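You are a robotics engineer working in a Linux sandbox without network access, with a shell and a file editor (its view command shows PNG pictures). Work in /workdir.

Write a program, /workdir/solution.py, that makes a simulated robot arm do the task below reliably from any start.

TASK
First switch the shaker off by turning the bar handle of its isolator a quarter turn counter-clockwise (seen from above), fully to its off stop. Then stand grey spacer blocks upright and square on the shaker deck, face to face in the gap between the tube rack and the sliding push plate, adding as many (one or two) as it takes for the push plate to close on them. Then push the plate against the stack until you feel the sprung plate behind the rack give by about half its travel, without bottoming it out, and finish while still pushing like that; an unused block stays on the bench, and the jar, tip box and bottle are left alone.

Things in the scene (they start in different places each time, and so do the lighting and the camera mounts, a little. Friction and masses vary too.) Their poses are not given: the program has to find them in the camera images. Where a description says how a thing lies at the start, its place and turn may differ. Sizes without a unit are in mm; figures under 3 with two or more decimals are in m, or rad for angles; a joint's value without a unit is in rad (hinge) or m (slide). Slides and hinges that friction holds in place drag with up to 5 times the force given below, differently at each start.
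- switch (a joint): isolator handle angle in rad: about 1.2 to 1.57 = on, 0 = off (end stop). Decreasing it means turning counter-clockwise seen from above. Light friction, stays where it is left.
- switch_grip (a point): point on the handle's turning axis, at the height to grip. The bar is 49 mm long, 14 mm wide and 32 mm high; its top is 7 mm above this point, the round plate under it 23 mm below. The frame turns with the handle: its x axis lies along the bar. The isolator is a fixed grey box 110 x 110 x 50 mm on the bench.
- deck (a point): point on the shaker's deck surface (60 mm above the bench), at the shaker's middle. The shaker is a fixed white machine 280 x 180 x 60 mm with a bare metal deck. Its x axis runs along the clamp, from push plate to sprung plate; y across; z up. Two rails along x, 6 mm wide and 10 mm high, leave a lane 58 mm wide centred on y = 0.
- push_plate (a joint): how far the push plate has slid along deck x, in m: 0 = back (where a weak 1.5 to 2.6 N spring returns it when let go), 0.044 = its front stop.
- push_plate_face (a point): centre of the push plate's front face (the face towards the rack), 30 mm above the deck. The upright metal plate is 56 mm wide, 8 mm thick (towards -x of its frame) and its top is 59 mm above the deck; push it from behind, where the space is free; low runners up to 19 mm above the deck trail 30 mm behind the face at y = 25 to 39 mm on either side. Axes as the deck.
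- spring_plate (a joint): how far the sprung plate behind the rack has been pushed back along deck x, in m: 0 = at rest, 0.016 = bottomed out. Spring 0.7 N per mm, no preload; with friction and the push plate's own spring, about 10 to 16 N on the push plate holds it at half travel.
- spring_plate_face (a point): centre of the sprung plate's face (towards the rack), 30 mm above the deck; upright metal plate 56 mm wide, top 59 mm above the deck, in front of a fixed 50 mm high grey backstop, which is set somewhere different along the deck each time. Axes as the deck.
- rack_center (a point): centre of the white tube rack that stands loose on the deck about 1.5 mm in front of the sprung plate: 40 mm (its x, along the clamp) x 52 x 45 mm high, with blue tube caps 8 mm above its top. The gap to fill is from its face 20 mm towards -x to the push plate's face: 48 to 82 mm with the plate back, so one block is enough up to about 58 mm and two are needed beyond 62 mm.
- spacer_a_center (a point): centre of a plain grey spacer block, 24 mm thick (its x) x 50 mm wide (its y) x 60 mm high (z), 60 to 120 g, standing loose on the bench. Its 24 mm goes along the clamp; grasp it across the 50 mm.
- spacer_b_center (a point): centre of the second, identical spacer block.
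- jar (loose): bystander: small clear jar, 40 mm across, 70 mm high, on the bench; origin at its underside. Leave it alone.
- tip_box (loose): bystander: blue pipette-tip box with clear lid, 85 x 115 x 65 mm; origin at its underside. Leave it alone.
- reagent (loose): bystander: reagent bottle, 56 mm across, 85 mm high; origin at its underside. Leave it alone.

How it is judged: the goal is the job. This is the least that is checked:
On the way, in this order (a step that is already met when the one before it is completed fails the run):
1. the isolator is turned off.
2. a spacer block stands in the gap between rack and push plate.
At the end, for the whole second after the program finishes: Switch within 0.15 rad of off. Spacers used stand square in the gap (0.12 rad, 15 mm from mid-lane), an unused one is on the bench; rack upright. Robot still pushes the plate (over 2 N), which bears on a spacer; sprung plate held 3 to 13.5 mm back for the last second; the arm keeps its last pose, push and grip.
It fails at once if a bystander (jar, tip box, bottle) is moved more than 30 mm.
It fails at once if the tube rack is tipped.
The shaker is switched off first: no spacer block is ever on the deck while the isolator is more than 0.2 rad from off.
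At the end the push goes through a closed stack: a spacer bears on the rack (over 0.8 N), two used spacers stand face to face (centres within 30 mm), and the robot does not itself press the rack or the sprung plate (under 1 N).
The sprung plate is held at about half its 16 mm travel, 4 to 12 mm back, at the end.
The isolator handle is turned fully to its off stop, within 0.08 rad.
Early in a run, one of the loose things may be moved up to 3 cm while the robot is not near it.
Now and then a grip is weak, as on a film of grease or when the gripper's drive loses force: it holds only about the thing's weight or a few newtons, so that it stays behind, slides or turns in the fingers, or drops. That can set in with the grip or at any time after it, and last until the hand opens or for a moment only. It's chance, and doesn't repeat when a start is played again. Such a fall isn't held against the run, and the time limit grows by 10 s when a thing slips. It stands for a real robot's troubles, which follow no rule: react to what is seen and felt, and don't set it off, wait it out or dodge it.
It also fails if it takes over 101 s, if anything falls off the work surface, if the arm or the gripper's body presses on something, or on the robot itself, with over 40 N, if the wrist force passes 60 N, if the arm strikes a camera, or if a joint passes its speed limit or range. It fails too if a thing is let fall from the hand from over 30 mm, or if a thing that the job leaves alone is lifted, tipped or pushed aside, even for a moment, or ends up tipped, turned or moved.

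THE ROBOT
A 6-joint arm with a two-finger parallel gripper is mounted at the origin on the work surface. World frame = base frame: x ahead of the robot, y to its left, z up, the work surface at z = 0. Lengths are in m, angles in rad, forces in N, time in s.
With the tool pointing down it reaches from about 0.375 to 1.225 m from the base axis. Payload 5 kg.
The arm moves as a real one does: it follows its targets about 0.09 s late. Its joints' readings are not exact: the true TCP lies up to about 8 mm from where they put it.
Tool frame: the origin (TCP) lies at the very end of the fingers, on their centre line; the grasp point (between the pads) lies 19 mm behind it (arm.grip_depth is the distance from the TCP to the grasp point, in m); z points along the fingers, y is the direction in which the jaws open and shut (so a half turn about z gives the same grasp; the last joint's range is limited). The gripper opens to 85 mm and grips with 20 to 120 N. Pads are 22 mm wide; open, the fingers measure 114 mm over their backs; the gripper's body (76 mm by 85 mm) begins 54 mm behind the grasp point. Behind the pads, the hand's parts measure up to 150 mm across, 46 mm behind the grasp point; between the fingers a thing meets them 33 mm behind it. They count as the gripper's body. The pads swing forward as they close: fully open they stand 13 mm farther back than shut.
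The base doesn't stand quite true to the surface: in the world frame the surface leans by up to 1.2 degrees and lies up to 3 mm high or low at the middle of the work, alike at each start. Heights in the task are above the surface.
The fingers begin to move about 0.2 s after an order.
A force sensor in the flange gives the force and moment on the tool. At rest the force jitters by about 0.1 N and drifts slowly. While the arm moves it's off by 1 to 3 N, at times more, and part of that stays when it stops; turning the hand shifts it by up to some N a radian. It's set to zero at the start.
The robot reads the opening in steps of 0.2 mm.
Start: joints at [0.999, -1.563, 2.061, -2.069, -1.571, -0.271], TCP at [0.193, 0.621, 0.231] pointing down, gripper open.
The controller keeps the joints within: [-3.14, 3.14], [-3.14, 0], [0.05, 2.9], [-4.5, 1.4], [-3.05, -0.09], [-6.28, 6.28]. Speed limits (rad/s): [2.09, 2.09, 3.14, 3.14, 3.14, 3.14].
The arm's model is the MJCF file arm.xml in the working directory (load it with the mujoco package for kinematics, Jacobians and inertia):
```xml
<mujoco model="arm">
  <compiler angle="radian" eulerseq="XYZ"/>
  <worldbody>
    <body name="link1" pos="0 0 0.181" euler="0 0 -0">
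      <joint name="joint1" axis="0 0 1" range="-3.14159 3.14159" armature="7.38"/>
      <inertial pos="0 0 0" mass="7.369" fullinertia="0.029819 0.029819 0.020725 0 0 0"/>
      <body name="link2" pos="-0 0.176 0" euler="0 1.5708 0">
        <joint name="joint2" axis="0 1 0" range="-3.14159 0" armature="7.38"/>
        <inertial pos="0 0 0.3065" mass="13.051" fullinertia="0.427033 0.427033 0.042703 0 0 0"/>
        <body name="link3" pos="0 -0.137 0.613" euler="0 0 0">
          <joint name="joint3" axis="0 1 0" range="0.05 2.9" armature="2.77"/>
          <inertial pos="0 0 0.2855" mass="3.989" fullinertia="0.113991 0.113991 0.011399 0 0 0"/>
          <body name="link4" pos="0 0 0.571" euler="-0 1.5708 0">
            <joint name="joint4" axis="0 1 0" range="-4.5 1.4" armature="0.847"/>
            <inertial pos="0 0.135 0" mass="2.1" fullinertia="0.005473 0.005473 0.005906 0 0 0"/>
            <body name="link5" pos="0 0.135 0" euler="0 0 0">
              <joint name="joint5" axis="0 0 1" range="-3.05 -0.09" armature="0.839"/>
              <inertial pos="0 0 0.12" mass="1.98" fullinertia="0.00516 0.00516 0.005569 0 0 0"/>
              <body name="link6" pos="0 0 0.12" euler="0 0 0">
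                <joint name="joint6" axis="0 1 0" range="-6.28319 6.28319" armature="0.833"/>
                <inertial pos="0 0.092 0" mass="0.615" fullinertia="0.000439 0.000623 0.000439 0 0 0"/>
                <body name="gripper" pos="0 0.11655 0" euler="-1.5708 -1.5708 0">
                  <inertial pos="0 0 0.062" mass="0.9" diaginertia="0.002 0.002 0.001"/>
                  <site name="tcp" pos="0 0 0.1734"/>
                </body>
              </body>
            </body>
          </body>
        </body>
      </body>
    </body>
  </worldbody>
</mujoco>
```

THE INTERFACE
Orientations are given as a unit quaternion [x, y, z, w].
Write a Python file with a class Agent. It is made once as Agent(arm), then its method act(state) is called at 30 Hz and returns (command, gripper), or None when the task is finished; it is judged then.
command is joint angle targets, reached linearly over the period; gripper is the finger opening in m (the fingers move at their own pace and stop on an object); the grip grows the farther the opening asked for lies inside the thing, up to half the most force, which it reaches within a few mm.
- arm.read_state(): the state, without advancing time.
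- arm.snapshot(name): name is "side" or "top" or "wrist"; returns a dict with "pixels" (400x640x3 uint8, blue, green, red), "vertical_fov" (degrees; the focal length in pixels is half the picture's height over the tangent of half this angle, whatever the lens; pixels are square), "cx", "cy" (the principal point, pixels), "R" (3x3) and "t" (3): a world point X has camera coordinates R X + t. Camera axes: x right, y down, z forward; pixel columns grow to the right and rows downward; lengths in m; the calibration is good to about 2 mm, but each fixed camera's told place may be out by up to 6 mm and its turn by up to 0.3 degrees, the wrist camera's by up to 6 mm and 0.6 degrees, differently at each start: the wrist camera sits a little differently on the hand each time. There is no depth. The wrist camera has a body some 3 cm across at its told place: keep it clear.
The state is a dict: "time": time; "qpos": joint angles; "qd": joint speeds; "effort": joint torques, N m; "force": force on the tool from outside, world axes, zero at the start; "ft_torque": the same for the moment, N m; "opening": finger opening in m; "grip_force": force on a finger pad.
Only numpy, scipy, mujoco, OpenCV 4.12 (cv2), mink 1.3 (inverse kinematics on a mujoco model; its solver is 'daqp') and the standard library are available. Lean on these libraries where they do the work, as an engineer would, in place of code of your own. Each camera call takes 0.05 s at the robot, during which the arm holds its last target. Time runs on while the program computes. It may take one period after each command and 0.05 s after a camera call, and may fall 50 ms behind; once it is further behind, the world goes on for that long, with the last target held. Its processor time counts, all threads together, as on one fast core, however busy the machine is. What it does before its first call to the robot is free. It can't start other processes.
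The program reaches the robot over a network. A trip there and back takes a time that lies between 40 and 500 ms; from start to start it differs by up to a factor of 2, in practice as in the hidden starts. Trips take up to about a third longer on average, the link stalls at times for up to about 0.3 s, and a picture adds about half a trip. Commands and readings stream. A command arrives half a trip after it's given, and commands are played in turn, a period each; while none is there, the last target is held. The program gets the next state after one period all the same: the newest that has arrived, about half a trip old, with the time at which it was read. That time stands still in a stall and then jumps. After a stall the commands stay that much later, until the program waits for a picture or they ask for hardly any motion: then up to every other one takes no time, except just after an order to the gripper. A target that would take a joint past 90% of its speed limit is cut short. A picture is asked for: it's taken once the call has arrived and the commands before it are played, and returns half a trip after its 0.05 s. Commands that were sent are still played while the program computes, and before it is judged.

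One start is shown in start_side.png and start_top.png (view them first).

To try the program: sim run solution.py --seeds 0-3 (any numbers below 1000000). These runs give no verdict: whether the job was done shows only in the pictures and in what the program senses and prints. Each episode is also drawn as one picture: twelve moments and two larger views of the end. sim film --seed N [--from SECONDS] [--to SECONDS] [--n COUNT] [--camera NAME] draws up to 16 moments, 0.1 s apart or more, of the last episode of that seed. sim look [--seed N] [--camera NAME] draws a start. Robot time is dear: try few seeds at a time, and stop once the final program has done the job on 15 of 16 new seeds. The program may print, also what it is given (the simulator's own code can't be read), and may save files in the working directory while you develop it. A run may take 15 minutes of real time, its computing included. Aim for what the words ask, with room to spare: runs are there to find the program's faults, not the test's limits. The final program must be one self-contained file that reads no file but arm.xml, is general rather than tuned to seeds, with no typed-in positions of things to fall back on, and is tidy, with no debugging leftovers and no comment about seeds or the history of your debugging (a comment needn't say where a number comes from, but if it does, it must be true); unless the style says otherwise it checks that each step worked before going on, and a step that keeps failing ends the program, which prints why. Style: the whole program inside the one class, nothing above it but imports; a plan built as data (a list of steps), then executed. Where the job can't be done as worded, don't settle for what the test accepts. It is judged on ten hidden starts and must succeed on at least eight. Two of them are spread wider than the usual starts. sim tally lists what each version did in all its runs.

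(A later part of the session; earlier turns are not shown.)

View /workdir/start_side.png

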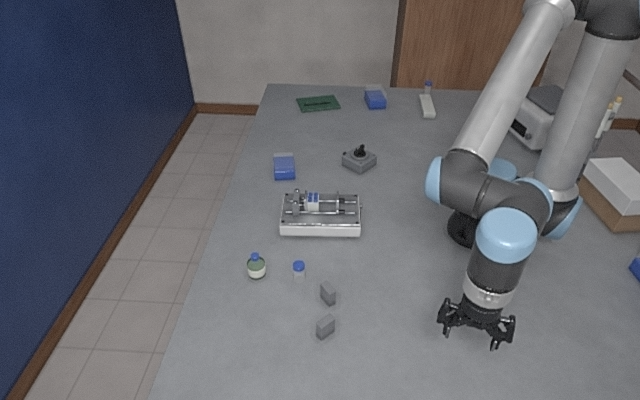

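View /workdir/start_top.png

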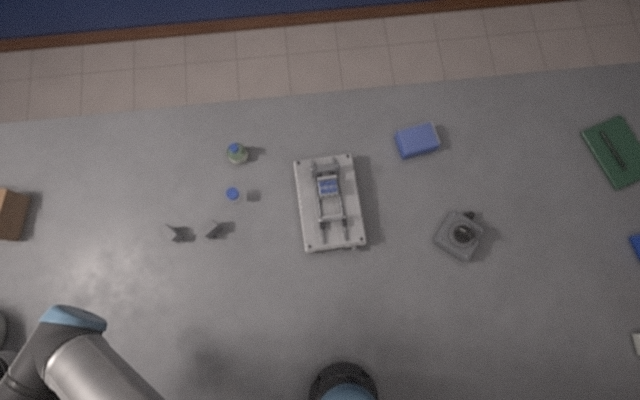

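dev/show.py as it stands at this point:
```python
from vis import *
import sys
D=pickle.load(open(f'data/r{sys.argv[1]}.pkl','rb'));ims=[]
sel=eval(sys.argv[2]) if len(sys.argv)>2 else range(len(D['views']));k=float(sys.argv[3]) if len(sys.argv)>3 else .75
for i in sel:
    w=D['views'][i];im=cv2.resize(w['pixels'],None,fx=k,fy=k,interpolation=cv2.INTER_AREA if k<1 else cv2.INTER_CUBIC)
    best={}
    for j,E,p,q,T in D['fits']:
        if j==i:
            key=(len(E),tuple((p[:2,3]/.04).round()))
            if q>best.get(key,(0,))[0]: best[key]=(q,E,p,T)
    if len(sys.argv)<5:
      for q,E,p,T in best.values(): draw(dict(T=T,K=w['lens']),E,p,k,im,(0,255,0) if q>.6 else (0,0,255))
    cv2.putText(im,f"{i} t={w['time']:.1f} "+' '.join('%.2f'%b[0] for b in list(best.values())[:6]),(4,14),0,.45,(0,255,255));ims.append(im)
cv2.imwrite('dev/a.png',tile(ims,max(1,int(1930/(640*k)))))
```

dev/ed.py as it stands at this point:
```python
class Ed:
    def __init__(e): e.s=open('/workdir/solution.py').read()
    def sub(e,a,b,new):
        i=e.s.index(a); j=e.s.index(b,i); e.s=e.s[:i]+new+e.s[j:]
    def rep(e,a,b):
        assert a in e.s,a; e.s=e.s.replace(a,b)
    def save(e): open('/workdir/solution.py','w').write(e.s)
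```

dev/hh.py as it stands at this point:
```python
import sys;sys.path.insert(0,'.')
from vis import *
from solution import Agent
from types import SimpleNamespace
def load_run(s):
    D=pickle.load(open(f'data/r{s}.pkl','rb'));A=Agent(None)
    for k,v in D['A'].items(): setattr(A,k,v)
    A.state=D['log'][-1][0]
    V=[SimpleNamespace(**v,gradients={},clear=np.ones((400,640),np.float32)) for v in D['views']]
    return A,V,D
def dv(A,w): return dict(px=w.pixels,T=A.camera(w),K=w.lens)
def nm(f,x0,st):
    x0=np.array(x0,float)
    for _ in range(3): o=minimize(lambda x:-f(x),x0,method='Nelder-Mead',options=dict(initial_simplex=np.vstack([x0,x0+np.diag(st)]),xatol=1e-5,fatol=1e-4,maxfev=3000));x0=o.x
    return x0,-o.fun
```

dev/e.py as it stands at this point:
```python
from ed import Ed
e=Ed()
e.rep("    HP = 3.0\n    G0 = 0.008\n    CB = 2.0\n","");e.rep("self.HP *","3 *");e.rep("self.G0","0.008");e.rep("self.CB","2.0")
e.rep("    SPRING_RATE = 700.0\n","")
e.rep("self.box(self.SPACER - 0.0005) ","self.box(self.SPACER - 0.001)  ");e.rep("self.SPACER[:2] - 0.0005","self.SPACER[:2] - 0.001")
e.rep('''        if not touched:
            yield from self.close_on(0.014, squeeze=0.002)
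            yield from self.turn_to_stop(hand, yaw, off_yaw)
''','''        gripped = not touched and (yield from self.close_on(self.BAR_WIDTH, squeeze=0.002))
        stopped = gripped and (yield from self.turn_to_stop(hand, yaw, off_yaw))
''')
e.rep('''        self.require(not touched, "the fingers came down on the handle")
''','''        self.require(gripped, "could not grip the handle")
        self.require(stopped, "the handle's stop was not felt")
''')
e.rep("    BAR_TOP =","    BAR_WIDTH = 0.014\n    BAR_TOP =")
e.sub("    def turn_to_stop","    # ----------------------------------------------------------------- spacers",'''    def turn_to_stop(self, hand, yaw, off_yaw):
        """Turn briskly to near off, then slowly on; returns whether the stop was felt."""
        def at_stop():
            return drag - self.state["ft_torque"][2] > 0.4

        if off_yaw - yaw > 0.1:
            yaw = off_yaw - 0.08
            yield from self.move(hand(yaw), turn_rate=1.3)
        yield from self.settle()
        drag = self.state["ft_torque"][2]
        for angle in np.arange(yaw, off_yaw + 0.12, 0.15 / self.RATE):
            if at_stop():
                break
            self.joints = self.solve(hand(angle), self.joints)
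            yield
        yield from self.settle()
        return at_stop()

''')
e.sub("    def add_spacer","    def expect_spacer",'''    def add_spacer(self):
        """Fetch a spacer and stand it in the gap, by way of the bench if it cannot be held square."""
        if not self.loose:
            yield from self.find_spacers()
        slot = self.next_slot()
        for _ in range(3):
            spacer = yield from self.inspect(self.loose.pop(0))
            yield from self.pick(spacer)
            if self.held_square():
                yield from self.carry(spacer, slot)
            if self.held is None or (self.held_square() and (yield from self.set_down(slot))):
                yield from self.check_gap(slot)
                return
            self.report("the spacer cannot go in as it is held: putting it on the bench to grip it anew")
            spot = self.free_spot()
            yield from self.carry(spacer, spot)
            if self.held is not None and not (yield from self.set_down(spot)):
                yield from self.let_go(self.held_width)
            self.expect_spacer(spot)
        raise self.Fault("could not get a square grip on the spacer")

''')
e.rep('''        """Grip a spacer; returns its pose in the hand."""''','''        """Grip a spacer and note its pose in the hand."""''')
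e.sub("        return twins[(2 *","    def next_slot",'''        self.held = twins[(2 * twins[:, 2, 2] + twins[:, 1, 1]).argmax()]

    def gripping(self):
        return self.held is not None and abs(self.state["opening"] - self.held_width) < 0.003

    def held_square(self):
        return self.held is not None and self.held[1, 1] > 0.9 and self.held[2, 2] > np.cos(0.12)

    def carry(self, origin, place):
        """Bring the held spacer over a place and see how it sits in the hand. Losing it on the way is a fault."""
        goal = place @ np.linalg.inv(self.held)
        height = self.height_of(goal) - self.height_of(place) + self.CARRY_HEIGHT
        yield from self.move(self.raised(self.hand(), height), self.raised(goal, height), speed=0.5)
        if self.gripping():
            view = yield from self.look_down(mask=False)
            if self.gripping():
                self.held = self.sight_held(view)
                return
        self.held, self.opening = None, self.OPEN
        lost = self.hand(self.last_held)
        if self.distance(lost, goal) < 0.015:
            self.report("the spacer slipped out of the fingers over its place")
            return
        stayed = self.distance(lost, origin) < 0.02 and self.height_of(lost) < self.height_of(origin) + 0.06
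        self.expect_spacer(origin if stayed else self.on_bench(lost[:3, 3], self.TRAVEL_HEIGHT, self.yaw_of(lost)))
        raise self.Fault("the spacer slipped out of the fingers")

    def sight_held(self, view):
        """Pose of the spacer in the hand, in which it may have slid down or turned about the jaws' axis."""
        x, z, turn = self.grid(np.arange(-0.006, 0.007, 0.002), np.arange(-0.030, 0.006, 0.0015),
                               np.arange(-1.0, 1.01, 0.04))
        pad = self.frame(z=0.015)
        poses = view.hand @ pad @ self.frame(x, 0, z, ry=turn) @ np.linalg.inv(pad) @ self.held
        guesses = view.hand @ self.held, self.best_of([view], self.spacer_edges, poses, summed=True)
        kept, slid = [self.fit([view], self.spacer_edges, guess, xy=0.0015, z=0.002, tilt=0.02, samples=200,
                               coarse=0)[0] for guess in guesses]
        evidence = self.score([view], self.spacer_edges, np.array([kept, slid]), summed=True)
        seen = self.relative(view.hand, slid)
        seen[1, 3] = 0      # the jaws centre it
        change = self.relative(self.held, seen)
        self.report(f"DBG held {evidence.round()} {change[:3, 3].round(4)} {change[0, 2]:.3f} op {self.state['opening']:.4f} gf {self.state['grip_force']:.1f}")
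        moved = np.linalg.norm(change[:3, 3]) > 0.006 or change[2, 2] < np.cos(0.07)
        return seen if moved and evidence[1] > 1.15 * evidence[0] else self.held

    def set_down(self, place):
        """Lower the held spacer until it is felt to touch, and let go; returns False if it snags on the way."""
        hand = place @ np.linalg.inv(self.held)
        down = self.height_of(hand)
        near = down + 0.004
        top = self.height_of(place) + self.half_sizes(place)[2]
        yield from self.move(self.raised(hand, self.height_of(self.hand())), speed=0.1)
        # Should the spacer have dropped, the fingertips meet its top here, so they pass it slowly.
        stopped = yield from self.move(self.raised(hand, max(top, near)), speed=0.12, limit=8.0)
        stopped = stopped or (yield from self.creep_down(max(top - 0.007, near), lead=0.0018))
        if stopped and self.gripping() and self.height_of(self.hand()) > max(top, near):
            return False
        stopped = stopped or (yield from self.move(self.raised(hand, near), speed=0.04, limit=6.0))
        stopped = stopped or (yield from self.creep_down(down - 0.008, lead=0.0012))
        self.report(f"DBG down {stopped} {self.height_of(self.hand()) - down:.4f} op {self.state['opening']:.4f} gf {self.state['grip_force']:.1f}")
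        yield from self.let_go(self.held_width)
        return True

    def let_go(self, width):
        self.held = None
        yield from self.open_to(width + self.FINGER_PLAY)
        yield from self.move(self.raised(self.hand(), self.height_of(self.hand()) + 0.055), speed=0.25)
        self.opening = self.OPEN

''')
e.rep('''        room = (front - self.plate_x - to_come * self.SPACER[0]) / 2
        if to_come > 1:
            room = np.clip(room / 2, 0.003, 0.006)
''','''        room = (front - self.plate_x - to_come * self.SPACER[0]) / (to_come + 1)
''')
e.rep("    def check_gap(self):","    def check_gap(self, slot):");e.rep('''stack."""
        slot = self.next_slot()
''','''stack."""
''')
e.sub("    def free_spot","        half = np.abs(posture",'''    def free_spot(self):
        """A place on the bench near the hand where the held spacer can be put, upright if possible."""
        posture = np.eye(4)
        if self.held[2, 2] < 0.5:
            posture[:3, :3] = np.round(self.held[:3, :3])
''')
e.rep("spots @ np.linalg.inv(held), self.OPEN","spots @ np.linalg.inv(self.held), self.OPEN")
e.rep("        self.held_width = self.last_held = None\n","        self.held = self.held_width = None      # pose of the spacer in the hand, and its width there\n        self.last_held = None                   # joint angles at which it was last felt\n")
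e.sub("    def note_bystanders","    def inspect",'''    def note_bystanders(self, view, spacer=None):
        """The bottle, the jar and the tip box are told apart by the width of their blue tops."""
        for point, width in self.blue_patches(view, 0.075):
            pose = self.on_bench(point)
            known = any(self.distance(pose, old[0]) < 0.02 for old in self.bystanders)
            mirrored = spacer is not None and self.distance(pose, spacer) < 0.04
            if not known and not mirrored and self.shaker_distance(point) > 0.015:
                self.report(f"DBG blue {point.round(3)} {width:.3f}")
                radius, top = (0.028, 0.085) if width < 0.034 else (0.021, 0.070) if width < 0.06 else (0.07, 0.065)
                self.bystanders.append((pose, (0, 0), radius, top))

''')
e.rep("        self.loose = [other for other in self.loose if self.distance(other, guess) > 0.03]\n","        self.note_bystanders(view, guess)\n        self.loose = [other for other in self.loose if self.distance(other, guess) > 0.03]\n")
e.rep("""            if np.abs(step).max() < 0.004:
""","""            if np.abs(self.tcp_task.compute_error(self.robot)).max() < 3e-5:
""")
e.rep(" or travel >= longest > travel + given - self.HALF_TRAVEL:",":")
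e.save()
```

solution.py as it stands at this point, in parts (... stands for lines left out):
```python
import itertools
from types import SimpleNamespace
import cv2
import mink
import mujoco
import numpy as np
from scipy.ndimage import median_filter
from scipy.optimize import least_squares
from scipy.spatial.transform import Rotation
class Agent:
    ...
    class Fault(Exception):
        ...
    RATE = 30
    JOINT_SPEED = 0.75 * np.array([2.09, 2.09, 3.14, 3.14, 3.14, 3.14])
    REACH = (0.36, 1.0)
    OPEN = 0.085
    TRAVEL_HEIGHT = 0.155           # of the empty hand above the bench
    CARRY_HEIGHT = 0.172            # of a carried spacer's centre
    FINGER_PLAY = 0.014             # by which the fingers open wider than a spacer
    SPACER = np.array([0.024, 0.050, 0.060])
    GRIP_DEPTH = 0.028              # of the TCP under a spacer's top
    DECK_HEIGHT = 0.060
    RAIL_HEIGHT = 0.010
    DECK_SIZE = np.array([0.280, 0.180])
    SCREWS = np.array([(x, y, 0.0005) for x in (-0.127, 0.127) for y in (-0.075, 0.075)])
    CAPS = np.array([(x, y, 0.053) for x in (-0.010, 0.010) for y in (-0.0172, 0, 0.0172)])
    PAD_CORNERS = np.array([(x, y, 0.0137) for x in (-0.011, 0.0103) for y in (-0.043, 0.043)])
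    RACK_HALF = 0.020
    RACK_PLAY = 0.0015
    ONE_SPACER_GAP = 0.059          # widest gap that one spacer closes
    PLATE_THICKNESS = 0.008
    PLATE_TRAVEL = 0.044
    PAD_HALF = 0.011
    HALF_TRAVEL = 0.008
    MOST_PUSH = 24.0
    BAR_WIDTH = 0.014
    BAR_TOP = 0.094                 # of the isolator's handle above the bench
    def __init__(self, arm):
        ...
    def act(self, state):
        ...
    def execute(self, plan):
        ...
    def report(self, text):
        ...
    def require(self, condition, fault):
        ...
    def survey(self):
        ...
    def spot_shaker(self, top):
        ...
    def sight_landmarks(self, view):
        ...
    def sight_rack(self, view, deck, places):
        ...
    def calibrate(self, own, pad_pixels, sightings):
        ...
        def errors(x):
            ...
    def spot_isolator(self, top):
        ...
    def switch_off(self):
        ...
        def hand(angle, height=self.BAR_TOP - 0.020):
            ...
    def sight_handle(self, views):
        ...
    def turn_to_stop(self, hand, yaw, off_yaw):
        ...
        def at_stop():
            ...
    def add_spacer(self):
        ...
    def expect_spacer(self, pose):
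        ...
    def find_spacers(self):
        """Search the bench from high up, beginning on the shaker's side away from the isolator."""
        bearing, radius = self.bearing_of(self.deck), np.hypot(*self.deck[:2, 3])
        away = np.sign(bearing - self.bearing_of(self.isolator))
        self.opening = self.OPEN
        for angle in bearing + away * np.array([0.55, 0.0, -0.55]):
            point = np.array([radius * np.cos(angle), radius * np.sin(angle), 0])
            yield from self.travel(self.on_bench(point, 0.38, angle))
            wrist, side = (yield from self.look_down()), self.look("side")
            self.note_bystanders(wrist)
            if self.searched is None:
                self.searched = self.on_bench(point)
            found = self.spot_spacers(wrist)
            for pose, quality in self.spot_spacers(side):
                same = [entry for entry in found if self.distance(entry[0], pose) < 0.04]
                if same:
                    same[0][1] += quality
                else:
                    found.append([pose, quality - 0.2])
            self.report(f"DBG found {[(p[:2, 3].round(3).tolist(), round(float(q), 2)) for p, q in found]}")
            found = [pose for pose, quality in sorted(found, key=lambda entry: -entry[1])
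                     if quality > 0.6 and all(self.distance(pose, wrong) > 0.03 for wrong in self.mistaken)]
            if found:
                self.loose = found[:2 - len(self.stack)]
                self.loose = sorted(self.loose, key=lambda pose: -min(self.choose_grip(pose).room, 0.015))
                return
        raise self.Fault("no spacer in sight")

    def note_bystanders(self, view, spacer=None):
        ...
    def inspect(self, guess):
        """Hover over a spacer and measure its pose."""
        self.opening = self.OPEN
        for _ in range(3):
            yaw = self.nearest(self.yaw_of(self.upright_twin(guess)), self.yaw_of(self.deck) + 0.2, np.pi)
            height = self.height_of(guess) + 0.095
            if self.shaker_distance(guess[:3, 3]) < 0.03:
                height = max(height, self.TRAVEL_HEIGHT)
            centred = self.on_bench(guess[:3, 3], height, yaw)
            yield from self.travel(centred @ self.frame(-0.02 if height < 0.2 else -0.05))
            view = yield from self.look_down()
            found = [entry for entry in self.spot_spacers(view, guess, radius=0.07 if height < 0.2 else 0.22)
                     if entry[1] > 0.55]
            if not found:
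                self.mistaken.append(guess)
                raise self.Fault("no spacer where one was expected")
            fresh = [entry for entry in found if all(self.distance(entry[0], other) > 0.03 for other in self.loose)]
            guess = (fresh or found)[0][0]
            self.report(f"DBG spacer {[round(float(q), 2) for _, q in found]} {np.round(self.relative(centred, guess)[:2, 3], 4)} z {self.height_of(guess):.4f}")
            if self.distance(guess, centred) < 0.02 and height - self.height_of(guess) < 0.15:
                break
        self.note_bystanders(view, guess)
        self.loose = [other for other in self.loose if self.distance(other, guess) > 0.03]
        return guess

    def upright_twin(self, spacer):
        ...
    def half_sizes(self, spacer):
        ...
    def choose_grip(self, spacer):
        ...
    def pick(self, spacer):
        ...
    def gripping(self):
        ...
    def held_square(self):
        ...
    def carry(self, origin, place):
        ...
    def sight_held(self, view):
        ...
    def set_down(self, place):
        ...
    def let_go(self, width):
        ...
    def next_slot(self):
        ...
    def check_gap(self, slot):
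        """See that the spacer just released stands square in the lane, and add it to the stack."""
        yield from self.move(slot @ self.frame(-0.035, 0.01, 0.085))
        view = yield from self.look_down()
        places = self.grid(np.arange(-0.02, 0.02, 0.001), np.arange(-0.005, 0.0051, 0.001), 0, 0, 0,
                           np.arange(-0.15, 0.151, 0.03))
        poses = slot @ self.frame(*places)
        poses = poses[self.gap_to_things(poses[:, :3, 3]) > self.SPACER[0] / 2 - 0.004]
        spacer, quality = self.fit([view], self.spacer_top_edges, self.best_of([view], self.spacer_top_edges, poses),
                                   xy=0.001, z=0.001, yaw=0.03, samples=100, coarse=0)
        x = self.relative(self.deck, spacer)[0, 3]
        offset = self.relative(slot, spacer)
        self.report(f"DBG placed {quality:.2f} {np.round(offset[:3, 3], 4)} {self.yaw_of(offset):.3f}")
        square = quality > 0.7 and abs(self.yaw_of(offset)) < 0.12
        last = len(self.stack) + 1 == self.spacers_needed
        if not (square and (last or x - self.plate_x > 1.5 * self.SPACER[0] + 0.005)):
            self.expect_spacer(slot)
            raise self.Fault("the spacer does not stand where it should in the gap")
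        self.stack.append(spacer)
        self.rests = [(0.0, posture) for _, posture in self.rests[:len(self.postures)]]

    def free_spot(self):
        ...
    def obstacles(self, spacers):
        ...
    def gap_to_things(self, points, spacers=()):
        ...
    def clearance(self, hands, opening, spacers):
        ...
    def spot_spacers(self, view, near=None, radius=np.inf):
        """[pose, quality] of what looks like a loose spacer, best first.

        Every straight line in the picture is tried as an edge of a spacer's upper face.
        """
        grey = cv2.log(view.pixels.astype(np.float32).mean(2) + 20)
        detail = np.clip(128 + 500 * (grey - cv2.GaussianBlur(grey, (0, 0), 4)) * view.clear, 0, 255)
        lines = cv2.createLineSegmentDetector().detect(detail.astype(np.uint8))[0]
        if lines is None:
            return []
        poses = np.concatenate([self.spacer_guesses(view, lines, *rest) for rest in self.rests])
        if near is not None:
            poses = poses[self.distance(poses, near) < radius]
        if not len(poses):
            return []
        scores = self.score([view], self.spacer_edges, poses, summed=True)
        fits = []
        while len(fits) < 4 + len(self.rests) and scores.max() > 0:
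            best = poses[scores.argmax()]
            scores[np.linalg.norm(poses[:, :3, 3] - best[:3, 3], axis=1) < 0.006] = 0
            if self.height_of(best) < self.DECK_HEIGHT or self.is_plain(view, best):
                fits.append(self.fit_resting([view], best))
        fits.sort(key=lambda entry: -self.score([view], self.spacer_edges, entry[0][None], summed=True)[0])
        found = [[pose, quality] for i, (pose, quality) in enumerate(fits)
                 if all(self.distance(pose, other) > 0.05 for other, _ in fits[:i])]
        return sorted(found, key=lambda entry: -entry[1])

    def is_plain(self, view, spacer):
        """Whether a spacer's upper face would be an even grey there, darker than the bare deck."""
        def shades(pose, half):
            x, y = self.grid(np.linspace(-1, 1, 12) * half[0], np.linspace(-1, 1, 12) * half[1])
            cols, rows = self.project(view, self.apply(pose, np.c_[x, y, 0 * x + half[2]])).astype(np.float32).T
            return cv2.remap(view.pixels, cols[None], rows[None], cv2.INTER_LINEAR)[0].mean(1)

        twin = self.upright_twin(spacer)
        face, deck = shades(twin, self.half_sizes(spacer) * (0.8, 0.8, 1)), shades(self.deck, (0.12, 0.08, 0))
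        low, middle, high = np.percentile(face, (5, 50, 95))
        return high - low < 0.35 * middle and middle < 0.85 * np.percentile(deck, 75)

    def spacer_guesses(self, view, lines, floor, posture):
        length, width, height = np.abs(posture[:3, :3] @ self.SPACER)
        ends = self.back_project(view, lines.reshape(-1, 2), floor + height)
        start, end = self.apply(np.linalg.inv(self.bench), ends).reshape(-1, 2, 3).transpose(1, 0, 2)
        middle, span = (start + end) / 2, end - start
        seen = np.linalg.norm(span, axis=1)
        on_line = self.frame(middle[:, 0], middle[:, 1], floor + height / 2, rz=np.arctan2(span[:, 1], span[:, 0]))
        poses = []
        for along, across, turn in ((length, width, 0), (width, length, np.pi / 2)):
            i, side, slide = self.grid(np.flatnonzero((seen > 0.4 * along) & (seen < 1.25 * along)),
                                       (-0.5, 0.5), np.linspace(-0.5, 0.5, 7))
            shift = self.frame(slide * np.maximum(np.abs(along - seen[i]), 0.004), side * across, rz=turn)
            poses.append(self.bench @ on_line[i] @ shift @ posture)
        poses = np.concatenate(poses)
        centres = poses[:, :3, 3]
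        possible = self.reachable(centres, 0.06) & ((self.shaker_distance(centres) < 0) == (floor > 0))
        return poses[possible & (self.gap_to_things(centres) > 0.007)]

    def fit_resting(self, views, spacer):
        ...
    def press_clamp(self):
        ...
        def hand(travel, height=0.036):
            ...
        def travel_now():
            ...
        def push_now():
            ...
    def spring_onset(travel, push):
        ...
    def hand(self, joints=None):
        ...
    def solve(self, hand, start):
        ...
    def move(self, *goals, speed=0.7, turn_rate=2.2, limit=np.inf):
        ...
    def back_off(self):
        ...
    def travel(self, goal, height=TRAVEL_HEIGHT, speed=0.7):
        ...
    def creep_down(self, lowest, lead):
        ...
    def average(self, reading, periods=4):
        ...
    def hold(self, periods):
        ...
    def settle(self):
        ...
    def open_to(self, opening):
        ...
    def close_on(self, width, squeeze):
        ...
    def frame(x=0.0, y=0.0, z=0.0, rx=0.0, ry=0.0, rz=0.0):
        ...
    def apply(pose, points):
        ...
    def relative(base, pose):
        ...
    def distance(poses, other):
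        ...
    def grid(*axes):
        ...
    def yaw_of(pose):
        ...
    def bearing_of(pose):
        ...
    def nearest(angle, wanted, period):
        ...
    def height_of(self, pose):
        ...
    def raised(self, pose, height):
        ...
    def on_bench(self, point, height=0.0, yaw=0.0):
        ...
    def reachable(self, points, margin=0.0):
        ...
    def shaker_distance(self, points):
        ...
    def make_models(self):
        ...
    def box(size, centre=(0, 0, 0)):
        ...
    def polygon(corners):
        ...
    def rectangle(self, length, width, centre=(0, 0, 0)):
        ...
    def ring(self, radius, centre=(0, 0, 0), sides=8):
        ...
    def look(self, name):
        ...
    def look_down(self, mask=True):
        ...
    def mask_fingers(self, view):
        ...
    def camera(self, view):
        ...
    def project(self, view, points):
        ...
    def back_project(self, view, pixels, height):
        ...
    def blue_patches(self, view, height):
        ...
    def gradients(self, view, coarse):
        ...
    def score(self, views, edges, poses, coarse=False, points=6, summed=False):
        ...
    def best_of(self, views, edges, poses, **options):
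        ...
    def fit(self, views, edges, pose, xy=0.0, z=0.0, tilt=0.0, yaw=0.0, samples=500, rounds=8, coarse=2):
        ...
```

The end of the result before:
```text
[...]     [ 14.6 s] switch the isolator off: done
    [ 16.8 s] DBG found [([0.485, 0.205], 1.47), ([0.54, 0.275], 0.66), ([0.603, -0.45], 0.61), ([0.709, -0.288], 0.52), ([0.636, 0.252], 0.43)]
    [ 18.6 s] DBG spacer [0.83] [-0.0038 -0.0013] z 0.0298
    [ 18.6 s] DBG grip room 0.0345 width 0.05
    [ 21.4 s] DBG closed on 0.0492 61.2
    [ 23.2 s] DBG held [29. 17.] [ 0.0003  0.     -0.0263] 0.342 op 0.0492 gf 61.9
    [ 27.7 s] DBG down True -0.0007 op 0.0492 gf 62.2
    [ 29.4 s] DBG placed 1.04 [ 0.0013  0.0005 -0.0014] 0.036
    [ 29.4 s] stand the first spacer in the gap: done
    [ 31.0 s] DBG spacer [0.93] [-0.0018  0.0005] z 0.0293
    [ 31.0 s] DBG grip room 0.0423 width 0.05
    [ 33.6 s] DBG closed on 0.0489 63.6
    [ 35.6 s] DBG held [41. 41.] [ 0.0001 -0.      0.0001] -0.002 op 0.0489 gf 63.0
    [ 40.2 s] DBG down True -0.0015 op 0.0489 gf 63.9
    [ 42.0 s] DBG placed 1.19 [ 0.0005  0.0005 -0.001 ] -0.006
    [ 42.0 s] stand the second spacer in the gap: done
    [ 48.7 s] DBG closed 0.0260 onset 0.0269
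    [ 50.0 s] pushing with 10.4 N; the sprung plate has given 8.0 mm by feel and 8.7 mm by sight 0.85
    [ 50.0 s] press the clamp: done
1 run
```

```bash
cd /workdir; python dev/show.py 8 "[10,11,14,16,17,18]" 1; cp dev/a.png dev/b.png; python dev/show.py 9 "[7,8,9,10,12,13]" 1; cp dev/a.png dev/c.png; python dev/show.py 8 "[10,11]" 1.5 raw;  sim film --seed 8 --from 23.3 --to 25 --n 12
```

View /workdir/dev/b.png

View /workdir/dev/c.png

```text
picture: /workdir/pics/part_0_8.png
```

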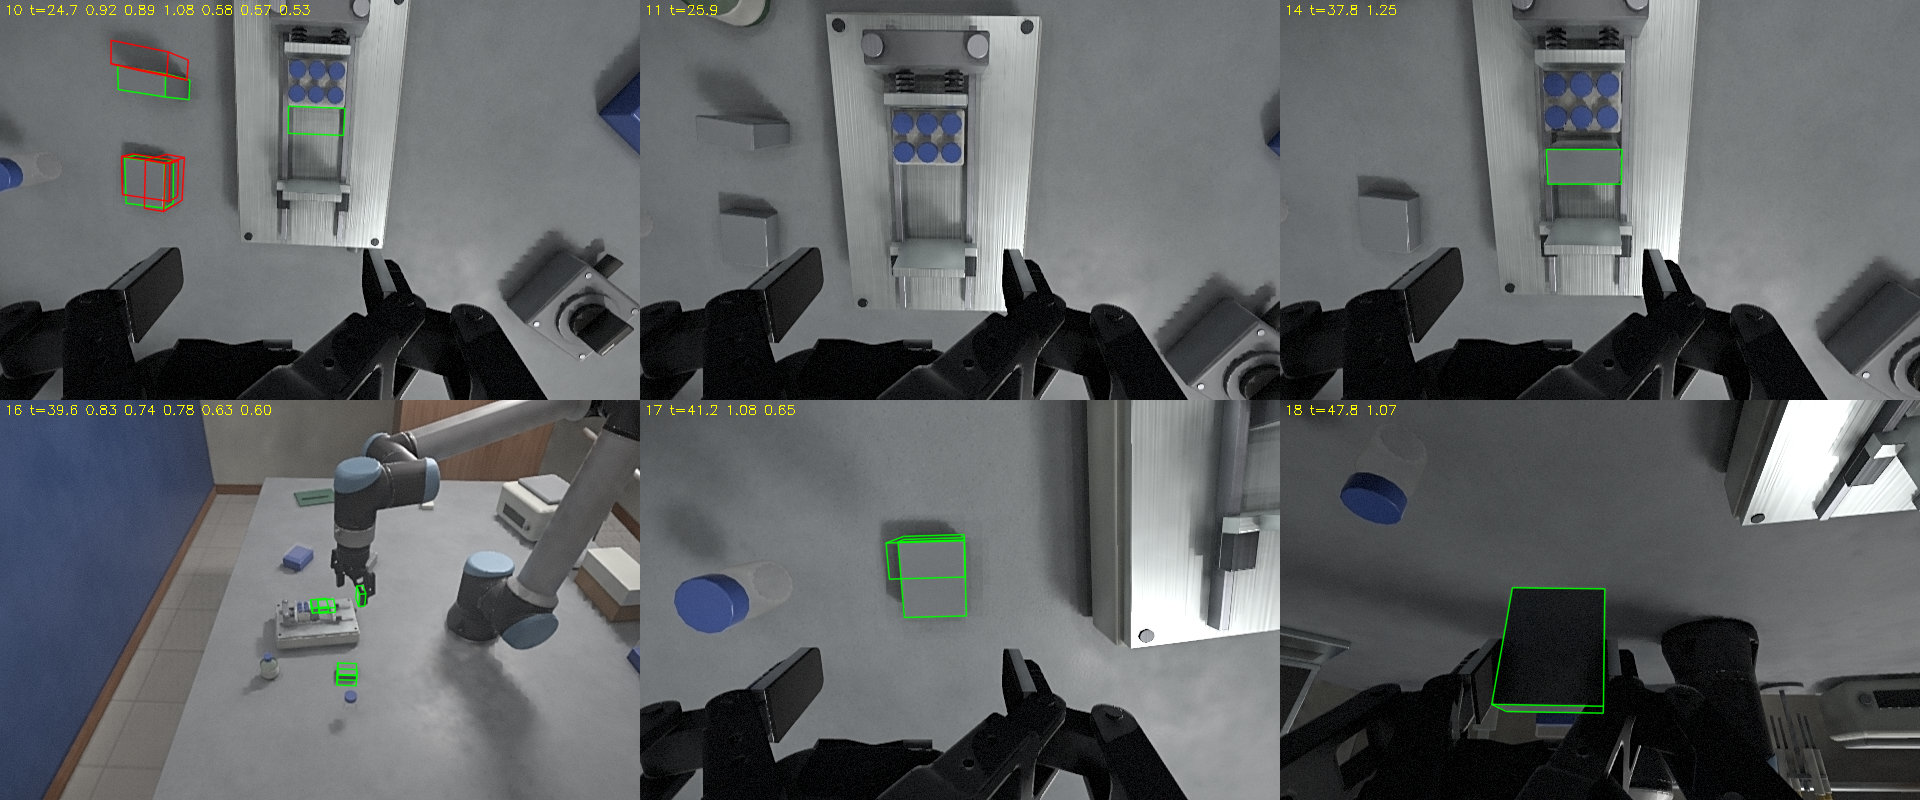

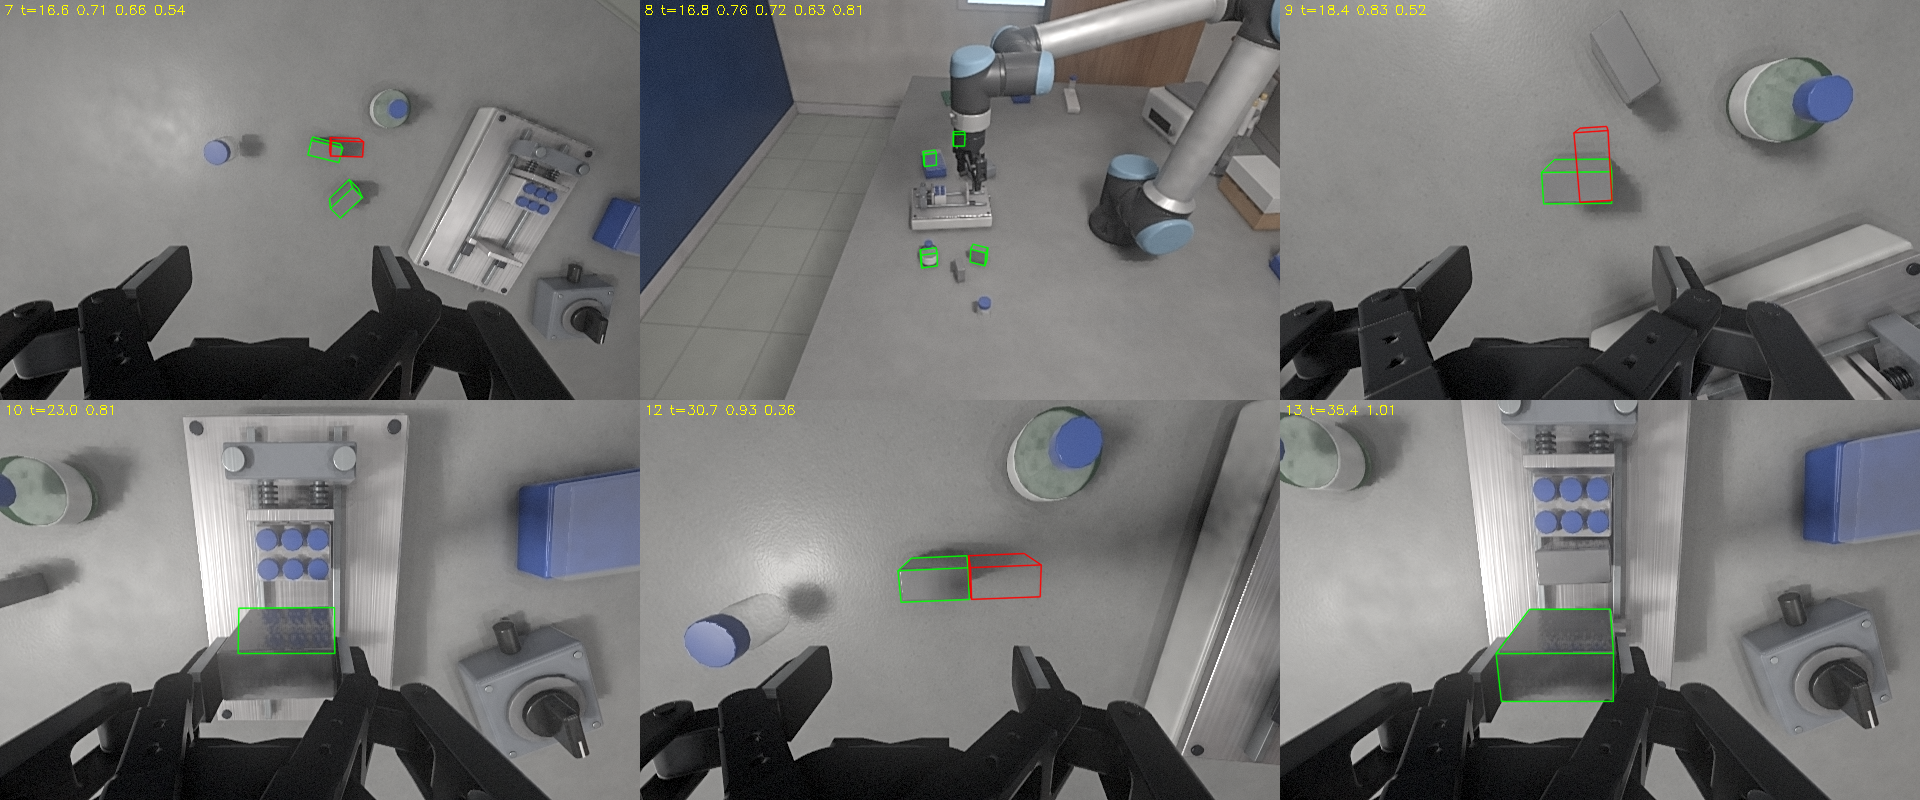

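```bash
cd /workdir; cat > dev/e.py <<'E'
from ed import Ed
e=Ed()
e.sub("    def is_plain","    def spacer_guesses",'''    def is_whole(self, view, spacer):
        """Whether a spacer's upper face shows all four edges and an even grey, as the deck's own lines do not."""
        twin, half = self.upright_twin(spacer), self.half_sizes(spacer) - 0.0005
        edges = self.rectangle(*2 * half[:2], (0, 0, half[2]))
        weakest = min(self.score([view], edge[None], twin[None], points=12)[0] for edge in edges)
        x, y = self.grid(*np.outer(half[:2], np.linspace(-0.8, 0.8, 12)))
        points = self.apply(twin, np.c_[x, y, np.full(len(x), half[2])])
        cols, rows = self.project(view, points).astype(np.float32).T
        shades = cv2.remap(view.pixels, cols[None], rows[None], cv2.INTER_LINEAR).mean(2)
        dark, middle, bright = np.percentile(shades, (5, 50, 95))
        self.dbg = weakest, (bright - dark) / middle
        return weakest > 0.3 and bright - dark < 0.5 * middle

''')
e.rep('''            if self.height_of(best) < self.DECK_HEIGHT or self.is_plain(view, best):
                fits.append(self.fit_resting([view], best))
''','''            fits.append(self.fit_resting([view], best))
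        fits = [(pose, quality) for pose, quality in fits
                if self.height_of(pose) < self.DECK_HEIGHT or self.is_whole(view, pose)]
''')
e.rep("while len(fits) < 4 + len(self.rests)","while len(fits) < 4 + 2 * len(self.rests)")
e.rep("square = quality > 0.7 and abs","square = quality > 0.7 and self.is_whole(view, spacer) and abs")
e.sub("        x, z, turn = self.grid(np.arange(-0.006","        seen[1, 3] = 0",'''        pad = self.frame(z=0.015)
        slides = view.hand @ self.frame(z=np.arange(-0.030, 0.004, 0.001)) @ self.held
        x, z, turn = self.grid(np.arange(-0.006, 0.007, 0.002), np.arange(-0.030, 0.006, 0.002),
                               np.arange(-1.0, 1.01, 0.04))
        turns = view.hand @ pad @ self.frame(x, 0, z, ry=turn) @ np.linalg.inv(pad) @ self.held
        guesses = [view.hand @ self.held, self.best_of([view], self.spacer_edges, slides, coarse=True, summed=True)]
        guesses += [self.best_of([view], self.spacer_edges, turns, coarse=coarse, summed=True)
                    for coarse in (True, False)]
        fits = np.array([self.fit([view], self.spacer_edges, guess, xy=0.0015, z=0.002, tilt=0.02, samples=200,
                                  rounds=6, coarse=0)[0] for guess in guesses])
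        evidence = self.score([view], self.spacer_edges, fits, summed=True)
        seen = self.relative(view.hand, fits[evidence.argmax()])
''')
e.rep("evidence[1] > 1.15","evidence.max() > 1.15")
e.rep("quality - 0.2]","quality - 0.3]")
e.rep("        self.note_bystanders(view, guess)\n","")
e.rep("            found = [entry for entry in self.spot_spacers(view, guess","            self.note_bystanders(view, guess)\n            found = [entry for entry in self.spot_spacers(view, guess")
e.rep("if entry[1] > 0.55]","if entry[1] > 0.62]")
e.save()
E
python dev/e.py; cat > dev/t11.py <<'E'
from hh import *
for s in range(1,10):
    A,V,D=load_run(s);ts=np.array([l[0]['time'] for l in D['log']]);A.report=lambda t:0
    for j,E,p,q,T in D['fits']:
        if len(E)==4 and V[j].name=='wrist': A.is_whole(V[j],p);print(s,'placed',round(float(q),2),np.round(A.dbg,2))
    w=V[3];A.stack=[];poses=A.next_slot() if 0 else A.deck@A.frame(*A.grid(np.arange(-.045,A.rack_x-.03,.001),np.arange(-.005,.005,.001),.03))
    p,q=A.fit([w],A.spacer_top_edges,A.best_of([w],A.spacer_top_edges,poses),xy=.001,z=.001,yaw=.03,coarse=0);A.is_whole(w,p);print(s,'   EMPTY',round(float(q),2),np.round(A.dbg,2))
    for w in V:
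        st=D['log'][np.searchsorted(ts,w.time)][0]
        if w.name=='wrist' and abs(st['opening']-.05)<.002 and st['grip_force']>30 and w.hand[2,2]>.99:
            true=A.frame(z=-.002);out=[]
            for prior in (true,A.frame(z=.010)@true,A.frame(z=.015)@A.frame(ry=.3)@A.frame(z=-.015)@true,A.frame(z=.02)@A.frame(ry=-.5)@A.frame(z=-.015)@true):
                A.held=prior;c=A.relative(true,A.sight_held(w));out.append([round(float(v),1) for v in(c[0,3]*1e3,c[2,3]*1e3,c[0,2]*10)])
            print('      ',out)
E
OMP_NUM_THREADS=1 python dev/t11.py
```

```text
1 placed 1.04 [0.55 0.15]
1 placed 1.1 [0.51 0.19]
1    EMPTY 1.02 [0.04 0.29]
       [[0.0, 0.0, 0.0], [-4.6, -5.6, -0.4], [-1.5, 0.3, 0.1], [-2.8, -2.6, -0.1]]
       [[0.0, 0.0, 0.0], [-0.8, -0.5, -0.3], [0.1, 1.6, -0.2], [0.1, 1.5, -0.2]]
2 placed 1.13 [0.6  0.05]
2 placed 1.2 [0.78 0.05]
2    EMPTY 1.11 [-0.03  0.39]
       [[0.0, 0.0, 0.0], [-0.4, 0.9, -0.1], [-1.0, 0.3, -0.0], [-1.0, 0.3, -0.0]]
       [[0.0, 0.0, 0.0], [0.6, 3.0, -0.1], [0.6, 3.1, -0.0], [0.4, 2.9, -0.1]]
3 placed 0.89 [0.45 0.04]
3    EMPTY 1.08 [0.18 0.35]
       [[0.0, 0.0, 0.0], [0.0, 10.0, 0.0], [1.7, 5.0, 0.2], [1.7, 5.3, 0.3]]
4 placed 0.96 [0.53 0.08]
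4 placed 1.0 [0.51 0.07]
4    EMPTY 0.82 [-0.    0.56]
       [[0.0, 0.0, 0.0], [-0.5, -1.6, -0.2], [-0.7, -2.2, -0.3], [-0.6, -2.0, -0.2]]
       [[0.0, 0.0, 0.0], [-2.5, -3.4, -0.2], [-2.7, -4.3, -0.3], [-2.7, -4.3, -0.2]]
5 placed 0.95 [0.42 0.43]
5    EMPTY 1.04 [0.31 0.58]
       [[0.0, 0.0, 0.0], [0.9, 0.1, 0.1], [1.0, 0.3, 0.1], [1.0, 0.2, 0.1]]
6 placed 1.08 [0.62 0.42]
6 placed 1.28 [0.7  0.07]
6    EMPTY 0.83 [-0.04  0.31]
       [[0.0, 0.0, 0.0], [-2.6, -4.0, -0.3], [-2.5, -3.9, -0.3], [-2.6, -4.0, -0.3]]
       [[0.0, 0.0, 0.0], [1.4, 3.1, 0.1], [1.4, 3.0, 0.0], [-0.6, -0.6, -0.3]]
7 placed 1.2 [0.92 0.06]
7 placed 1.22 [0.72 0.08]
7    EMPTY 0.88 [0.   0.64]
       [[0.0, 0.0, 0.0], [-0.7, 1.5, 0.1], [-0.7, 1.2, 0.1], [0.3, 3.6, 0.3]]
       [[0.0, 0.0, 0.0], [-0.9, -2.6, -0.3], [-0.8, -2.3, -0.2], [-0.9, -2.5, -0.3]]
8 placed 1.25 [0.72 0.08]
8 placed 1.19 [1.  0.1]
8    EMPTY 0.97 [-0.01  0.53]
       [[0.0, 0.0, 0.0], [0.3, 0.1, -0.1], [0.4, 0.2, -0.2], [-1.8, -5.3, -0.3]]
       [[0.0, 0.0, 0.0], [-1.2, -3.7, -0.3], [0.4, 0.5, -0.2], [1.1, 0.7, 0.2]]
9 placed 1.04 [0.81 0.26]
9 placed 1.19 [0.65 0.25]
9    EMPTY 1.07 [-0.01  0.5 ]
       [[0.0, 0.0, 0.0], [0.5, -1.3, -0.1], [-0.2, -8.0, 0.4], [-0.4, -1.3, 0.3]]
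       [[0.0, 0.0, 0.0], [0.7, 0.8, -0.1], [0.6, 0.6, -0.1], [1.1, 1.9, -0.0]]
```

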